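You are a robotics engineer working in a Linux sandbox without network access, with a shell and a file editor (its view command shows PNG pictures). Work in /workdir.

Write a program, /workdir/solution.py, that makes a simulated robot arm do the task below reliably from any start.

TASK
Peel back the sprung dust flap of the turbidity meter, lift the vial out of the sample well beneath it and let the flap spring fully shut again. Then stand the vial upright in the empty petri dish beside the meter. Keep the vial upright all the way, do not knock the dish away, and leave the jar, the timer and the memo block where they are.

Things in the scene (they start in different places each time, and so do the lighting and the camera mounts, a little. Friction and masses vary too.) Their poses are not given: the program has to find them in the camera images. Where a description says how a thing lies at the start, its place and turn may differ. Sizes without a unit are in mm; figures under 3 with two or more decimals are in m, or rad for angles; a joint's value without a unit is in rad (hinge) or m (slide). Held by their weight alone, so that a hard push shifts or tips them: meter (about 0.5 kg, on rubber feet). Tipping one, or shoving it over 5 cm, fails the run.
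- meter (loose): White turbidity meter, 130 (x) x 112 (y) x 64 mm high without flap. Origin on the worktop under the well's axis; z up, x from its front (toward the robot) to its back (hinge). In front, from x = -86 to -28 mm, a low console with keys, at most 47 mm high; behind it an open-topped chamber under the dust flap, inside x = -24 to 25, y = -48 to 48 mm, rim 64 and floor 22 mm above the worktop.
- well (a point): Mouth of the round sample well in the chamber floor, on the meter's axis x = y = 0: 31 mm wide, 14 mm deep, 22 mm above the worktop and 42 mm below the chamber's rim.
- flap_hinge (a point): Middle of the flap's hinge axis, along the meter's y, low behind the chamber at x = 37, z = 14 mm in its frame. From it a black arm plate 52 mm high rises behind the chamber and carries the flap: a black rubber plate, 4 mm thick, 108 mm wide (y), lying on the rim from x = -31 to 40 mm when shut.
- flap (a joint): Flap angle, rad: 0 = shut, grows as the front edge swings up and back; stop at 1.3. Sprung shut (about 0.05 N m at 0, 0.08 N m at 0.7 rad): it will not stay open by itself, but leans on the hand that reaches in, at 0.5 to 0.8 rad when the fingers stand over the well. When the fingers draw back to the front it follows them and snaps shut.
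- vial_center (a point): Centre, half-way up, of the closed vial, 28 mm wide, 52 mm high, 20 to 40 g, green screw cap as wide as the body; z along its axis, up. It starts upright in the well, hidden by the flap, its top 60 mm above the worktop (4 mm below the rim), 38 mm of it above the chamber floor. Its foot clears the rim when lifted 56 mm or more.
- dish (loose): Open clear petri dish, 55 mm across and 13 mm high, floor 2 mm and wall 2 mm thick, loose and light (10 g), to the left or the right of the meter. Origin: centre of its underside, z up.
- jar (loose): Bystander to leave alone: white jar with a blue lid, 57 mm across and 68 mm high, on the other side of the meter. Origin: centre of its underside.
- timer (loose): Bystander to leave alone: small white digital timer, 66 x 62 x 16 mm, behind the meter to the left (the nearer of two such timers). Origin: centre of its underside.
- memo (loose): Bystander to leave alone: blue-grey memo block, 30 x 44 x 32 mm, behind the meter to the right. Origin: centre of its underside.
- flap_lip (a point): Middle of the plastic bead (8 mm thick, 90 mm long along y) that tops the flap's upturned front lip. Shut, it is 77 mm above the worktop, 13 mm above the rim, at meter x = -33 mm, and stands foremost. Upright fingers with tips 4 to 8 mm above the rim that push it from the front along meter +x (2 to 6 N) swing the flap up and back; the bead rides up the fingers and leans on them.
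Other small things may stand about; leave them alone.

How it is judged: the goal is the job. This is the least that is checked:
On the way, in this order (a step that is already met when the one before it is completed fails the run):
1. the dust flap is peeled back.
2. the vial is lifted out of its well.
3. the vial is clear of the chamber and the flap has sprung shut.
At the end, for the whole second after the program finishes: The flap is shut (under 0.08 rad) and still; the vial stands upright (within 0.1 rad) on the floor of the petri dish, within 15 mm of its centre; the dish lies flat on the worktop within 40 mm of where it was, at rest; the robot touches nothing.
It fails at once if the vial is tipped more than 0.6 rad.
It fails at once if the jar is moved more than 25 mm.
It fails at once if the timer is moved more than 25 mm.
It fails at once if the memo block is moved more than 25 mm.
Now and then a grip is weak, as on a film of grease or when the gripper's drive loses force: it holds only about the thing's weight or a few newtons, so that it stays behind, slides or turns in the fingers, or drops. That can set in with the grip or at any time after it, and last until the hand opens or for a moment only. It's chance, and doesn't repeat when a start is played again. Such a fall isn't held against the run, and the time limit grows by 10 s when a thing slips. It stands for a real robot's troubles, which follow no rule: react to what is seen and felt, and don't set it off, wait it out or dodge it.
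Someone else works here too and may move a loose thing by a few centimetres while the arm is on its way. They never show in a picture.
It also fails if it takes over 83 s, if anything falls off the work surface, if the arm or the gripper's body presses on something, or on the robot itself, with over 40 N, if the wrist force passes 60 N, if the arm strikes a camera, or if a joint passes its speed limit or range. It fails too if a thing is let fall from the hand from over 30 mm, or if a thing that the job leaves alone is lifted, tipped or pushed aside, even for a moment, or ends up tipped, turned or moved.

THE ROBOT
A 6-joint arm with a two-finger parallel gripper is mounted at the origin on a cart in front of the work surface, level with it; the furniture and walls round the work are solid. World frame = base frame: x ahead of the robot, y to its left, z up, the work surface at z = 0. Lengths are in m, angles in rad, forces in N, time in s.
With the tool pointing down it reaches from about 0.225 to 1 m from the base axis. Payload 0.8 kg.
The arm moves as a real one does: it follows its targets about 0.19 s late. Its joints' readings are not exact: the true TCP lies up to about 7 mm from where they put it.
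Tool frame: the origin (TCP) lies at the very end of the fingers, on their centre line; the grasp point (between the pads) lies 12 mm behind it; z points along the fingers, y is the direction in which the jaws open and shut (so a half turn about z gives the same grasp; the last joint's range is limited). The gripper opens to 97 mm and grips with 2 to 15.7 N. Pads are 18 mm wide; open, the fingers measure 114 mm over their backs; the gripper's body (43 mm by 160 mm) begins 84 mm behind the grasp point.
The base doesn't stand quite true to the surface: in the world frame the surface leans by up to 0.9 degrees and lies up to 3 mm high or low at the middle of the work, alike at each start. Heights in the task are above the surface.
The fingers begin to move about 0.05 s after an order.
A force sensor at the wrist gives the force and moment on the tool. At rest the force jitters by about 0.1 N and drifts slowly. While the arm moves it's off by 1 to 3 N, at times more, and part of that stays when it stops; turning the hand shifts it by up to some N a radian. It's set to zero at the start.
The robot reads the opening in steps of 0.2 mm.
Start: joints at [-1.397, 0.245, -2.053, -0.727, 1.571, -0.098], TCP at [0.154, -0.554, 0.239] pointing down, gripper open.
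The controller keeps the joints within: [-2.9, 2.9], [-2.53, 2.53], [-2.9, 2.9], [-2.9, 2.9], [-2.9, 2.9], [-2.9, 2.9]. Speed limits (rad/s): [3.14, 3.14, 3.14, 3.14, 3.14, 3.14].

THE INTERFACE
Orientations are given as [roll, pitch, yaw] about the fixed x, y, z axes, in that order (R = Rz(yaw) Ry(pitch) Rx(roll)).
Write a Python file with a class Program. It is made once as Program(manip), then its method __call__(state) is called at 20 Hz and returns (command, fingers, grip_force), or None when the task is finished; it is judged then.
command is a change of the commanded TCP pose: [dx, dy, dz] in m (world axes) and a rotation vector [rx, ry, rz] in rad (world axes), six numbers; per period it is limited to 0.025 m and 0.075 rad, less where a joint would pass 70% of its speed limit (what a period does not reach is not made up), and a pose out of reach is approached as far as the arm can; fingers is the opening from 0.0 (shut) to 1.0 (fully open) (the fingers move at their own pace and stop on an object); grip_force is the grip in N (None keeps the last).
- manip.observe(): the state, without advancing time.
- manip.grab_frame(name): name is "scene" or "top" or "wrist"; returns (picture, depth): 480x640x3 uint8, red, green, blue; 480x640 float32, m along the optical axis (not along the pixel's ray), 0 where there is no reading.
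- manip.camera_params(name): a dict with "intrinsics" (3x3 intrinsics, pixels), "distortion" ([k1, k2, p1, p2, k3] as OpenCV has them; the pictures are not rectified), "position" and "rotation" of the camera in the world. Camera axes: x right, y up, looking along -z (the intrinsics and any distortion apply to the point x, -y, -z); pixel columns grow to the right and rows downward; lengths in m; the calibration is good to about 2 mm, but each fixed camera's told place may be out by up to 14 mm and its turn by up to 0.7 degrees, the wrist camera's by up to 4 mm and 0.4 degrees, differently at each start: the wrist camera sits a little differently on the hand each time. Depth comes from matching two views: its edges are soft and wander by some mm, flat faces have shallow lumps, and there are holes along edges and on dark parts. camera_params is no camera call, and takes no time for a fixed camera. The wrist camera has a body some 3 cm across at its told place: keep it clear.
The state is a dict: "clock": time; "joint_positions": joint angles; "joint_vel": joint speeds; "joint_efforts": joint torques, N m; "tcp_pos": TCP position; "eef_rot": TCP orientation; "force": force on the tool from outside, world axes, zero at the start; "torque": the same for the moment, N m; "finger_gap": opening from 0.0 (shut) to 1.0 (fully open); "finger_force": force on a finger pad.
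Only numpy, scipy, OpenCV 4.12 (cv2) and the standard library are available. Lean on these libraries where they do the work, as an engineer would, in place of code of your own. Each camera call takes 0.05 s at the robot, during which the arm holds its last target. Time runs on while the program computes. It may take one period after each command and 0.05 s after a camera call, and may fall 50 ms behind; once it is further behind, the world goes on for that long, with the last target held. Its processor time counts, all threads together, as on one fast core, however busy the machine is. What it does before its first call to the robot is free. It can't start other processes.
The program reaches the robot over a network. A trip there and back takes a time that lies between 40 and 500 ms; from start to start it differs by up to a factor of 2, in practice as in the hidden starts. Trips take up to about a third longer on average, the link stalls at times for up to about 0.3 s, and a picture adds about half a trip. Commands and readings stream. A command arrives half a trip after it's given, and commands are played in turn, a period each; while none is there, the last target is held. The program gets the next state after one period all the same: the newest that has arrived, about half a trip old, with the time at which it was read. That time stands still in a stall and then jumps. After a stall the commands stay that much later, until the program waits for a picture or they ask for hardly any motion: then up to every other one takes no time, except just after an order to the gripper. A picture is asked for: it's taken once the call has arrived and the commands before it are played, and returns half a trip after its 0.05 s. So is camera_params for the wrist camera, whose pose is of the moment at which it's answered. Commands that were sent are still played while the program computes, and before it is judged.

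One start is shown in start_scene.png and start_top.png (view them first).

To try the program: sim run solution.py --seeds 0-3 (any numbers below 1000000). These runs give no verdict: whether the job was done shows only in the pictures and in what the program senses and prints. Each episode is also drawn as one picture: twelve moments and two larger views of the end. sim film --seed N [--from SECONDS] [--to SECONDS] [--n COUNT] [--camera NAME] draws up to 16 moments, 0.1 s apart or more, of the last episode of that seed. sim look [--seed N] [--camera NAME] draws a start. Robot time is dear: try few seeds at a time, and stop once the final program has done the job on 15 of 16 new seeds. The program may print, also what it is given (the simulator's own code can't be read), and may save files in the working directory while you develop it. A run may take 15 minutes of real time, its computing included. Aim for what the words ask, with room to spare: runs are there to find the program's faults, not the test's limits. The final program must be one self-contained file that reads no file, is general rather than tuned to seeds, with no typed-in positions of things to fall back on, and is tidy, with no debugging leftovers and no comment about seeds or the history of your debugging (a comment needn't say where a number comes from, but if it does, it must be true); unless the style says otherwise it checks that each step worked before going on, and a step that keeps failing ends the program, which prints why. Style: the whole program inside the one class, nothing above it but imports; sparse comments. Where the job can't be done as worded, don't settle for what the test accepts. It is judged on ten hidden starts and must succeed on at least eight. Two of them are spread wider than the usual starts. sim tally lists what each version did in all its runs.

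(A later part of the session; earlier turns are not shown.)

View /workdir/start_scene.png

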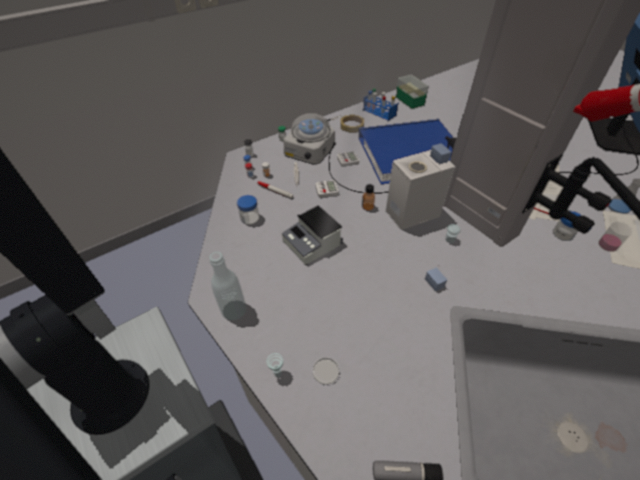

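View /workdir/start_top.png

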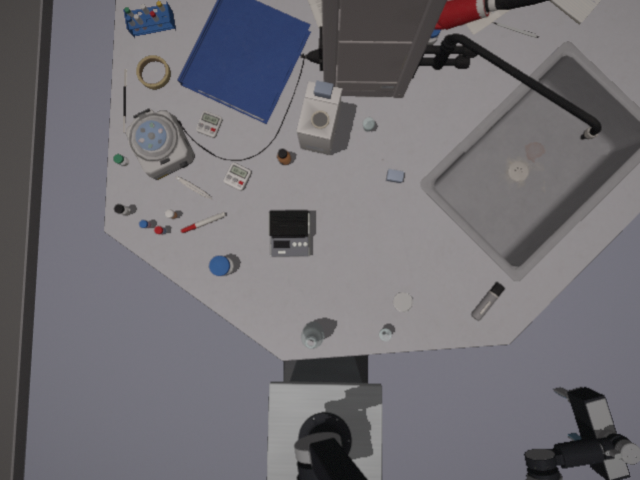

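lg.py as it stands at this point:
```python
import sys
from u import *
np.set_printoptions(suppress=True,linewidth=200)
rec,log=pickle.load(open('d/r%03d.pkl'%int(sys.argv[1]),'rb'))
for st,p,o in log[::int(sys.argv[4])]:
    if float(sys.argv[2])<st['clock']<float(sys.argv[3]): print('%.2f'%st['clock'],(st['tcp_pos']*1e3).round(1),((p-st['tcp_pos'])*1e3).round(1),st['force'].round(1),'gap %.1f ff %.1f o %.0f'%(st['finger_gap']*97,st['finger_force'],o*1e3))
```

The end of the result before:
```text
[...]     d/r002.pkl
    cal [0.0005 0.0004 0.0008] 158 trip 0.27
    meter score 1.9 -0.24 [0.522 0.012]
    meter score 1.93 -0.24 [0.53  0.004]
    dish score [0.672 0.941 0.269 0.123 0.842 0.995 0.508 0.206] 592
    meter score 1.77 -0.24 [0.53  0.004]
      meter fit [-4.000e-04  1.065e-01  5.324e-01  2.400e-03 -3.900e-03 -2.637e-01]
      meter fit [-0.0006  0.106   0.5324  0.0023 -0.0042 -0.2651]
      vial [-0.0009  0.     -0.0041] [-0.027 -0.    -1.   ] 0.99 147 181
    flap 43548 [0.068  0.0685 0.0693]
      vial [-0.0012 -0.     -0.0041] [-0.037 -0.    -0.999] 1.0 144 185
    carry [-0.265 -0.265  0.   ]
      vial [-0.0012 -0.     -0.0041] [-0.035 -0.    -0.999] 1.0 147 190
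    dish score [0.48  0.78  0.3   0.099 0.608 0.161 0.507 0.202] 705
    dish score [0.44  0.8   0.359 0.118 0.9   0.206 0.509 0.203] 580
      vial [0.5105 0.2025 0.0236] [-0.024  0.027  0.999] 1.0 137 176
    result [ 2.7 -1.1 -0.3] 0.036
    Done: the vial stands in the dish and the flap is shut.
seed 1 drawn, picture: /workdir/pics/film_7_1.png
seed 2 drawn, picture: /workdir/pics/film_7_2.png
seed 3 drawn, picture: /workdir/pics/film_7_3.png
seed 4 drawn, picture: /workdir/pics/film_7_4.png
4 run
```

```bash
cd /workdir; python3 lg.py 2 9.5 29 4; echo; python3 lg.py 1 10 30 5 | cut -c1-100
```

View /workdir/pics/film_7_4.png

```text
10.05 [476.5  17.   64.9] [ 3.2 -0.4 -1.2] [ 1.7 -0.8  0.1] gap 51.9 ff 0.0 o 52
10.22 [476.5  17.   64.8] [ 9.7 -2.1 -1.9] [ 1.9 -0.8  0.1] gap 51.9 ff 0.0 o 52
10.43 [476.3  17.   64.3] [16.7 -3.9  4.7] [ 1.6 -0.7 -0.1] gap 51.9 ff 0.0 o 52
10.64 [479.6  15.6  63. ] [21.2 -4.7 12.9] [ 1.3 -1.1 -0.1] gap 51.9 ff 0.0 o 52
10.82 [486.7  13.9  64.2] [23.9 -5.7 15.6] [ 1.6 -0.8 -0.4] gap 51.9 ff 0.0 o 52
11.04 [494.4  11.8  69.4] [25.7 -6.1 11.4] [-0.4  0.3  1.4] gap 51.9 ff 0.9 o 52
11.24 [505.    9.2  77.5] [23.  -5.7  3.3] [-0.4 -0.4  0.9] gap 51.9 ff 0.7 o 52
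11.45 [515.5   6.4  81.9] [17.6 -4.3 -1. ] [1.1 0.4 0.4] gap 51.9 ff 0.6 o 52
11.62 [524.2   4.2  85.2] [10.1 -2.4 -4.4] [ 0.6 -0.8  0.2] gap 51.9 ff 0.5 o 52
11.85 [530.9   2.3  83.2] [ 3.4 -0.5 -2.4] [ 0.2 -0.7  1.7] gap 51.9 ff 0.7 o 52
12.04 [533.8   1.5  82. ] [ 0.5  0.4 -1.2] [ 0.5 -0.5  1.4] gap 51.9 ff 0.7 o 52
12.72 [534.4   1.3  81.6] [-0.1  0.6 -3.1] [0.5 0.  1.5] gap 51.9 ff 0.7 o 52
12.93 [534.4   1.3  81.6] [ -0.1   0.6 -11.9] [ 0.5 -0.   1.5] gap 51.9 ff 0.7 o 52
13.12 [534.2   1.3  80.9] [  0.1   0.5 -23.9] [ 0.5 -0.2  1.2] gap 51.9 ff 0.7 o 52
13.33 [535.2   1.2  75.7] [ -0.9   0.6 -32.5] [-0.6  0.1  2. ] gap 51.9 ff 0.6 o 52
13.53 [536.7   1.1  66.1] [ -2.4   0.7 -34.9] [ 0.3 -0.4  1.8] gap 51.9 ff 0.6 o 52
13.72 [536.8   1.1  53.4] [ -2.5   0.7 -29.5] [ 0.2 -0.3  1.1] gap 51.9 ff 0.6 o 52
13.93 [535.    1.3  38.9] [ -0.7   0.6 -16.1] [ 0.4 -0.4  1.3] gap 51.9 ff 0.6 o 52
14.12 [534.5   1.3  28.8] [-0.2  0.5 -6. ] [0.9 0.7 1. ] gap 51.9 ff 0.6 o 52
14.33 [534.4   1.3  24.2] [-0.1  0.5 -1.4] [ 0.1 -0.4  1.1] gap 51.9 ff 0.7 o 52
14.53 [534.5   1.3  23.9] [-0.2  0.5 -1. ] [ 0.4 -0.3  1.6] gap 51.9 ff 0.7 o 0
14.72 [534.5   1.3  23.7] [-0.2  0.5 -0.9] [ 0.4 -0.2  1.6] gap 51.9 ff 0.7 o 0
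14.93 [534.4   1.3  23.5] [-0.   0.5 -0.7] [ 0.8 -0.7  0.1] gap 34.8 ff 0.4 o 0
15.12 [534.4   1.4  23.5] [-0.1  0.5 -0.4] [ 0.9 -0.2  0.2] gap 25.9 ff 15.8 o 0
15.33 [534.4   1.4  23.5] [-0.1  0.5  4.6] [ 1.  -0.5  0.2] gap 26.3 ff 2.4 o 0
15.53 [534.4   1.3  23.5] [-0.1  0.5 14.5] [ 0.9 -0.4  0.3] gap 26.3 ff 2.3 o 0
15.73 [533.8   1.4  23.1] [ 0.5  0.4 27.6] [ 1.2 -0.8 -0. ] gap 26.3 ff 2.3 o 0
15.93 [532.9   1.5  29.8] [ 1.4  0.3 34.5] [ 1.4 -0.3 -1.3] gap 25.6 ff 15.3 o 0
16.13 [533.6   1.4  43.1] [ 0.7  0.4 33.4] [ 1.1 -0.6 -1.5] gap 25.6 ff 15.3 o 0
16.32 [533.2   1.5  55.4] [ 1.1  0.4 30. ] [ 1.  -0.7 -1.2] gap 25.6 ff 15.3 o 0
16.52 [531.9   1.6  66.1] [ 2.4  0.2 22.7] [ 1.  -0.7 -0.9] gap 25.6 ff 15.1 o 0
16.73 [532.7   1.5  78.5] [ 1.6  0.3 10.3] [ 1.1 -0.6 -1.6] gap 25.6 ff 15.0 o 0
16.91 [533.9   1.4  86.3] [0.4 0.4 2.5] [ 0.8 -0.6 -0.4] gap 25.6 ff 15.0 o 0
17.12 [534.2   1.4  89.2] [-0.3  0.6 -0.4] [ 0.7 -0.3 -0.8] gap 25.6 ff 15.0 o 0
17.87 [534.4   1.3  89.6] [-8.3  2.7 -0.4] [ 1.  -0.3 -0.8] gap 25.6 ff 15.0 o 0
18.07 [534.4   1.3  89.6] [-23.    6.7   0.3] [ 1.  -0.4 -0.8] gap 25.6 ff 15.0 o 0
18.27 [534.3   1.4  91.7] [-39.9  11.3  -1. ] [ 1.4 -0.4 -1.3] gap 25.6 ff 15.0 o 0
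18.48 [521.4   2.7  91.1] [-41.7  13.9   0.3] [ 0.7 -0.1 -0.2] gap 25.6 ff 15.0 o 0
18.68 [504.7   7.9  91.3] [-32.9  10.9   0.4] [ 0.4  0.  -0.7] gap 25.6 ff 15.0 o 0
18.88 [488.3  13.5  91.9] [-15.6   9.8  -0.2] [ 1.2 -1.5 -0. ] gap 25.6 ff 15.0 o 0
19.05 [477.7  16.8  92.5] [-0.3 23.8 -0.8] [ 1.5 -0.6 -0.4] gap 25.6 ff 15.0 o 0
19.26 [472.5  19.1  92.6] [11.8 47.3 -0.9] [ 1.4 -1.1 -0.6] gap 25.6 ff 15.0 o 0
19.47 [472.   29.4  92.5] [20.3 66.4 -0.8] [ 1.  -0.9 -0.7] gap 25.6 ff 15.0 o 0
19.68 [479.8  51.   94.9] [ 16.5  59.6 -17.1] [ 2.3 -1.4  1. ] gap 25.6 ff 15.0 o 0
19.87 [487.5  77.2  93.5] [  8.9  33.4 -38.6] [ 1.9 -1.4 -0.1] gap 25.6 ff 15.0 o 0
20.07 [494.9 103.7  90.3] [  1.4   6.9 -47. ] [ 2.1 -0.5  0.6] gap 25.6 ff 15.0 o 0
20.27 [497.  110.   68.2] [ -0.6   0.6 -25.4] [ 1.8 -0.8  0.5] gap 25.6 ff 15.0 o 0
20.47 [498.5 110.4  51.1] [-2.1  0.2 -8.3] [ 0.9 -0.5  0.4] gap 25.6 ff 15.0 o 0
20.65 [498.6 110.4  45.1] [-2.3  0.2 -2.3] [ 1.5 -0.6 -0.2] gap 25.6 ff 15.0 o 0
21.39 [496.5 110.1  43.6] [ 0.3  3.6 -0.8] [ 1.3 -0.5  0.1] gap 25.6 ff 15.0 o 0
21.62 [496.4 110.1  43.5] [ 3.5 24.2 -0.5] [ 1.3 -0.6 -0. ] gap 25.6 ff 15.0 o 0
21.82 [496.2 111.   43.4] [ 8.2 52.7 -0.1] [ 1.4 -0.7 -0.2] gap 25.6 ff 15.0 o 0
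22.02 [494.5 122.6  42.2] [14.  67.7  1.5] [1.9 0.2 0.2] gap 25.6 ff 15.0 o 0
22.23 [501.2 148.3  43.5] [ 9.  53.5  0.3] [ 2.8  0.1 -1.4] gap 25.6 ff 15.0 o 0
22.39 [505.5 171.7  44. ] [ 4.7 30.2 -0.3] [ 3.6 -0.3  0.1] gap 25.6 ff 15.0 o 0
22.62 [509.4 196.   44.4] [ 0.8  5.8 -0.7] [ 1.7 -0.1  0.2] gap 25.6 ff 15.0 o 0
22.81 [510.  200.7  44.5] [ 0.2  1.1 -0.7] [ 1.2 -0.5 -0.1] gap 25.6 ff 15.0 o 0
23.61 [510.2 201.3  44.5] [-0.1  0.8 -5.2] [ 1.6 -0.8 -0.2] gap 25.6 ff 15.0 o 0
23.81 [510.3 201.3  44.5] [ -0.1   0.9 -14.4] [ 1.6 -0.9 -0.1] gap 25.6 ff 15.0 o 0
24.02 [509.8 201.3  42.2] [  0.4   0.9 -19.6] [ 1.9 -0.3 -0. ] gap 25.6 ff 15.0 o 0
24.22 [510.1 201.6  34.8] [  0.1   0.6 -13.5] [ 1.8 -0.4 -0.4] gap 25.6 ff 15.0 o 0
24.41 [509.9 201.6  26.5] [ 0.2  0.6 -5.2] [ 1.9 -0.6 -0.6] gap 25.6 ff 15.0 o 0
24.62 [509.8 201.6  22.2] [ 0.3  0.6 -0.9] [ 1.6 -0.5 -0.4] gap 25.6 ff 15.0 o 0
24.82 [510.1 201.6  22.2] [ 0.1  0.5 -1. ] [ 1.8 -0.6 -0.1] gap 25.6 ff 15.0 o 0
25.02 [510.6 201.8  22.3] [-0.4  0.4 -1.7] [ 1.6 -1.1 -0.1] gap 25.6 ff 15.0 o 0
25.20 [510.7 201.8  22.2] [-0.5  0.4 -2.4] [ 1.7 -0.6 -0.2] gap 25.6 ff 15.0 o 0
25.39 [510.7 201.8  22. ] [-0.5  0.4 -3.1] [ 1.4 -0.6 -0.2] gap 25.6 ff 15.0 o 0
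25.61 [510.7 201.8  21.3] [-0.5  0.4 -3.3] [ 1.7 -0.7 -0.3] gap 25.6 ff 15.0 o 0
25.81 [510.6 201.8  20.4] [-0.4  0.4 -3.2] [ 1.6 -0.6 -0.1] gap 25.6 ff 15.0 o 0
26.00 [510.6 201.8  19.4] [-0.4  0.4 -2.9] [ 1.5 -0.4  0.2] gap 25.6 ff 15.0 o 0
26.19 [510.6 201.8  18.7] [-0.1  0.1 -0.6] [ 0.8 -1.   3. ] gap 25.6 ff 15.0 o 0
26.42 [511.  201.9  18.6] [-0.4 -0.1  0.1] [-1.8 -2.   8.8] gap 25.6 ff 15.1 o 0
26.61 [511.1 201.9  18.6] [-0.5 -0.1  0.1] [-2.  -1.9  9.8] gap 25.6 ff 15.2 o 0
26.81 [511.1 201.9  18.6] [-0.5 -0.1  0.1] [-1.8 -1.8 10.5] gap 25.6 ff 15.2 o 46
27.01 [511.1 201.9  18.6] [-0.5 -0.1  0.1] [-1.5 -1.6 11.1] gap 25.6 ff 15.2 o 46
27.21 [510.2 201.7  17.9] [0.4 0.1 0.9] [ 1.9 -0.4  0.2] gap 41.3 ff 0.0 o 46
27.40 [509.9 201.6  17.6] [ 0.7  0.2 13.4] [ 1.8 -0.5  0.1] gap 46.0 ff 0.0 o 46
27.61 [509.7 201.6  17.5] [ 0.8  0.2 39.7] [ 1.6 -0.6  0.3] gap 46.0 ff 0.0 o 46
27.81 [510.  201.6  22.1] [ 0.6  0.2 59.4] [ 1.3 -0.4  0.2] gap 46.0 ff 0.0 o 46
28.02 [510.5 201.7  42.8] [ 0.1  0.1 47. ] [ 1.1 -0.5 -0.4] gap 46.0 ff 0.0 o 46
28.22 [509.5 201.5  68.6] [ 0.3  0.6 38.5] [ 1.  -0.2  0. ] gap 46.0 ff 0.0 o 46
28.41 [510.4 201.7  86.2] [-1.3  0.7 38.2] [ 2.  -0.5  1.3] gap 46.0 ff 0.0 o 46
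28.60 [509.5 201.5  95.1] [-0.5  1.  30.4] [ 1.6 -0.2 -0.1] gap 46.0 ff 0.0 o 46
28.81 [509.8 201.6 115.4] [-0.8  0.9 10. ] [ 1.9 -0.2 -0.5] gap 46.0 ff 0.0 o 46

10.15 [402.4 -90.3  64.8] [ 6.1 -1.2 -1.6] [-0.1  0.5  0.1] gap 51.9 ff 0.0 o 52
10.39 [402.3 -90.3  64.7] [14.8 -3.5  2.6] [-0.2  0.6  0.1] gap 51.9 ff 0.0 o 52
10.67 [405.  -90.8  63.3] [21.8 -5.6 12.5] [ 0.3  1.1 -0.5] gap 51.9 ff 0.0 o 52
10.90 [413.3 -93.   63.5] [25.6 -6.7 17.2] [-0.5  0.6  0.6] gap 51.9 ff 0.3 o 52
11.15 [423.7 -95.8  72.9] [26.7 -6.9  7.8] [-1.9  1.9  0.9] gap 51.9 ff 0.8 o 52
11.42 [437.2 -99.7  80.3] [20.9 -5.2  0.4] [-0.7  1.2  1.3] gap 51.9 ff 0.6 o 52
11.67 [ 449.5 -103.1   83.9] [10.8 -2.4 -3.2] [-0.9  1.2  0.2] gap 51.9 ff 0.5 o 52
11.92 [ 457.5 -105.2   83.1] [ 2.8 -0.2 -2.4] [-1.2  1.1  1.7] gap 51.9 ff 0.7 o 52
12.16 [ 460.1 -105.9   81.8] [ 0.1  0.5 -1.3] [-1.3  1.2  1.2] gap 51.9 ff 0.7 o 52
12.91 [ 460.4 -106.    81.5] [-0.1  0.5 -9.2] [-1.2  1.   1.4] gap 51.9 ff 0.7 o 52
13.18 [ 460.  -105.8   80.4] [  0.3   0.4 -23.5] [-1.3  0.8  1.5] gap 51.9 ff 0.7 o 52
13.42 [ 461.6 -106.4   73.6] [ -1.4   0.9 -33.8] [-1.5  0.8  1.3] gap 51.9 ff 0.6 o 52
13.67 [ 463.4 -107.    60.7] [ -3.1   1.5 -34. ] [-0.9  0.5  1.5] gap 51.9 ff 0.6 o 52
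13.92 [ 461.  -106.2   42.9] [ -0.7   0.7 -20.2] [-0.9  1.2  1.5] gap 51.9 ff 0.6 o 52
14.16 [ 460.4 -106.    29.4] [-0.1  0.5 -6.7] [-0.3  0.9  2.1] gap 51.9 ff 0.6 o 52
14.42 [ 460.3 -105.9   23.9] [-0.   0.5 -1.2] [-1.1  1.1  1.6] gap 51.9 ff 0.7 o 52
14.65 [ 460.5 -106.    23.7] [-0.2  0.5 -1. ] [-1.2  1.1  1.6] gap 51.9 ff 0.7 o 0
14.93 [ 460.4 -105.9   23.5] [-0.1  0.4 -0.8] [-1.   1.7  0. ] gap 49.6 ff 0.4 o 0
15.17 [ 460.3 -106.    23.4] [-0.   0.5 -0.7] [-1.1  0.8  0.4] gap 26.3 ff 15.9 o 0
15.41 [ 460.3 -106.    23.4] [-0.   0.5  4.5] [-1.   0.6  0.5] gap 26.3 ff 15.9 o 0
15.65 [ 460.3 -106.    23.4] [-0.   0.5 17.5] [-1.1  0.7  0.4] gap 26.3 ff 15.9 o 0
15.91 [ 459.3 -105.5   24.1] [ 1.  -0.  33.3] [ 1.9  2.1 -2.1] gap 26.3 ff 15.4 o 0
16.17 [ 460.  -105.8   38.3] [ 0.3  0.4 35.2] [-1.1  0.9 -1.5] gap 26.3 ff 15.3 o 0
16.42 [ 459.6 -105.7   55.1] [ 0.7  0.2 30.2] [-0.2  0.6 -0.9] gap 26.3 ff 15.3 o 0
16.67 [ 457.6 -105.    70.6] [ 2.7 -0.5 18.1] [-0.8  1.  -1.8] gap 26.3 ff 15.0 o 0
16.79 [ 457.4 -104.9   77.5] [ 2.8 -0.6 11.2] [-1.1  0.5 -1.1] gap 26.3 ff 15.0 o 0
17.17 [ 460.  -105.8   88.9] [ 0.2  0.4 -0.2] [-1.2  0.9 -1. ] gap 26.3 ff 15.0 o 0
18.02 [ 460.4 -105.9   89.4] [-5.5  1.9 -0.7] [-0.8  0.9 -1.1] gap 26.3 ff 15.0 o 0
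18.27 [ 460.4 -105.9   89.5] [-22.8   6.6  -0.4] [-0.7  1.1 -1.1] gap 26.3 ff 15.0 o 0
18.50 [ 460.  -105.8   91.2] [-43.1  12.1  -1.9] [ 0.   1.5 -1.1] gap 26.3 ff 15.0 o 0
18.77 [441.2 -99.1  90.2] [-39.9   9.6  -0.6] [ 0.2  1.4 -0.4] gap 26.3 ff 15.0 o 0
18.97 [424.2 -95.   90.2] [-26.6   4.3  -0.5] [-0.4  1.5 -1.2] gap 26.3 ff 15.0 o 0
19.28 [403.8 -90.6  90.5] [-11.5 -19.8  -0.9] [ 0.   0.4 -0.2] gap 26.3 ff 15.0 o 0
19.53 [398.9 -89.7  90.5] [-15.6 -53.7  -0.8] [ 0.1  0.8 -0.5] gap 26.3 ff 15.0 o 0
19.77 [395.8 -98.8  90.4] [-22.5 -81.3  -0.8] [ 0.2  0.9 -0. ] gap 26.3 ff 15.0 o 0
20.02 [ 388.  -125.8   90.5] [-14.7 -54.5 -32.8] [-0.3  0.8  0.2] gap 26.3 ff 15.0 o 0
20.27 [ 375.3 -159.2   90.2] [ -2.  -21.1 -49. ] [ 0.3  1.2 -0.9] gap 26.3 ff 15.0 o 0
20.52 [ 373.1 -179.8   76.9] [  0.2  -0.5 -36.2] [-0.9  0.7 -1.3] gap 26.3 ff 15.0 o 0
20.77 [ 374.9 -182.6   52.5] [ -1.6   2.3 -11.8] [ 0.3  1.2 -0.5] gap 26.3 ff 15.0 o 0
21.02 [ 374.1 -182.1   43.2] [-0.8  1.8 -2.5] [ 0.4  1.4 -0.1] gap 26.3 ff 15.0 o 0
21.86 [ 373.1 -181.4   41.5] [ 3.9 -4.7 -0.6] [ 0.1  0.4 -0.1] gap 26.3 ff 15.0 o 0
22.11 [ 373.1 -181.3   41.4] [ 21.  -31.3   0.2] [ 0.1  0.6 -0.3] gap 26.3 ff 15.0 o 0
22.36 [ 373.9 -182.2   40.5] [ 40.  -60.9   2.1] [ 0.   1.4 -0.3] gap 26.3 ff 15.0 o 0
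22.62 [ 392.7 -209.1   42.2] [ 30.7 -48.7   0.9] [0.2 0.  0.9] gap 26.3 ff 15.0 o 0
22.86 [ 411.4 -238.6   43.2] [ 12.  -19.1  -0.1] [-0.6  0.8 -0.5] gap 26.3 ff 15.0 o 0
23.12 [ 422.3 -256.1   43.8] [ 1.1 -1.6 -0.7] [-0.3  0.1 -0.2] gap 26.3 ff 15.0 o 0
23.36 [ 423.2 -257.8   43.7] [ 0.3  0.  -0.9] [-0.1  1.  -0.2] gap 26.3 ff 15.0 o 0
24.23 [ 423.5 -258.2   43.8] [ 2.7 -0.7 -8.5] [-0.2  0.7 -0. ] gap 26.3 ff 15.0 o 0
24.47 [ 423.5 -258.2   43.2] [  2.7  -0.7 -19.1] [-0.1  0.5  0.3] gap 26.3 ff 15.0 o 0
24.68 [ 424.9 -259.3   38.7] [  1.3   0.4 -18.8] [ 0.1  0.5 -0.7] gap 26.3 ff 15.0 o 0
24.96 [ 425.6 -259.9   27.1] [ 0.5  1.  -7.1] [ 0.2  1.4 -0.7] gap 26.3 ff 15.0 o 0
25.22 [ 425.7 -259.9   21. ] [ 0.5  1.  -1. ] [ 0.1  0.8 -0.6] gap 26.3 ff 15.0 o 0
25.47 [ 425.9 -260.1   20.9] [ 0.2  1.2 -1.2] [-0.2  0.8 -0.5] gap 26.3 ff 15.0 o 0
25.71 [ 425.9 -260.1   20.8] [ 0.3  1.2 -1.8] [-0.2  0.7 -0.4] gap 26.3 ff 15.0 o 0
25.98 [ 426.1 -259.6   20.5] [ 0.   0.7 -2.7] [ 0.1  0.4 -0.4] gap 26.3 ff 15.0 o 0
26.23 [ 426.2 -259.3   19.8] [-0.1  0.4 -3.2] [-0.1  0.6 -0.3] gap 26.3 ff 15.0 o 0
26.43 [ 426.2 -259.3   18.9] [-0.   0.4 -3.3] [-0.   0.6 -0.3] gap 26.3 ff 15.0 o 0
26.72 [ 426.1 -259.2   17.5] [ 0.   0.3 -2.5] [-0.2  0.3 -0.4] gap 26.3 ff 15.0 o 0
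26.96 [ 426.7 -259.7   17.1] [-0.6  0.5  0. ] [-1.6  1.5  4.9] gap 26.3 ff 15.1 o 0
27.22 [ 427.  -259.9   17. ] [-0.9  0.7  0.1] [-3.2  3.3 10.3] gap 26.3 ff 15.1 o 0
27.45 [ 427.  -259.9   17. ] [-0.9  0.7  0.1] [-3.3  3.2 10.7] gap 26.3 ff 15.1 o 46
27.69 [ 427.  -259.9   17. ] [-0.9  0.6  0.1] [-2.8  2.9 12.3] gap 26.3 ff 15.1 o 46
27.96 [ 426.2 -259.2   16.2] [-0.   0.   4.4] [ 0.   0.7 -0.1] gap 45.1 ff 0.0 o 46
28.21 [ 426.  -259.1   16. ] [ 0.2 -0.1 32.7] [0.1 0.6 0.1] gap 46.0 ff 0.0 o 46
28.48 [ 426.3 -259.3   20.5] [-0.2  0.1 59.4] [ 0.8  1.1 -0.4] gap 46.0 ff 0.0 o 46
28.73 [ 426.7 -259.7   45.6] [-0.7  0.5 45.6] [1.4 1.  0.1] gap 46.0 ff 0.0 o 46
28.98 [ 426.1 -259.2   76.5] [-1.5  0.7 41.1] [0.8 1.3 0.2] gap 46.0 ff 0.0 o 46
29.20 [ 425.9 -259.    89.3] [-1.7  0.7 36.7] [-0.4  0.1  0.3] gap 46.0 ff 0.0 o 46
29.48 [ 425.2 -258.5  114.3] [-1.   0.2 11.7] [1.2 0.5 0.2] gap 46.0 ff 0.0 o 46
29.68 [ 425.  -258.4  126.1] [-0.8  0.1 -0.1] [-0.4  0.8  0.2] gap 46.0 ff 0.0 o 46
```

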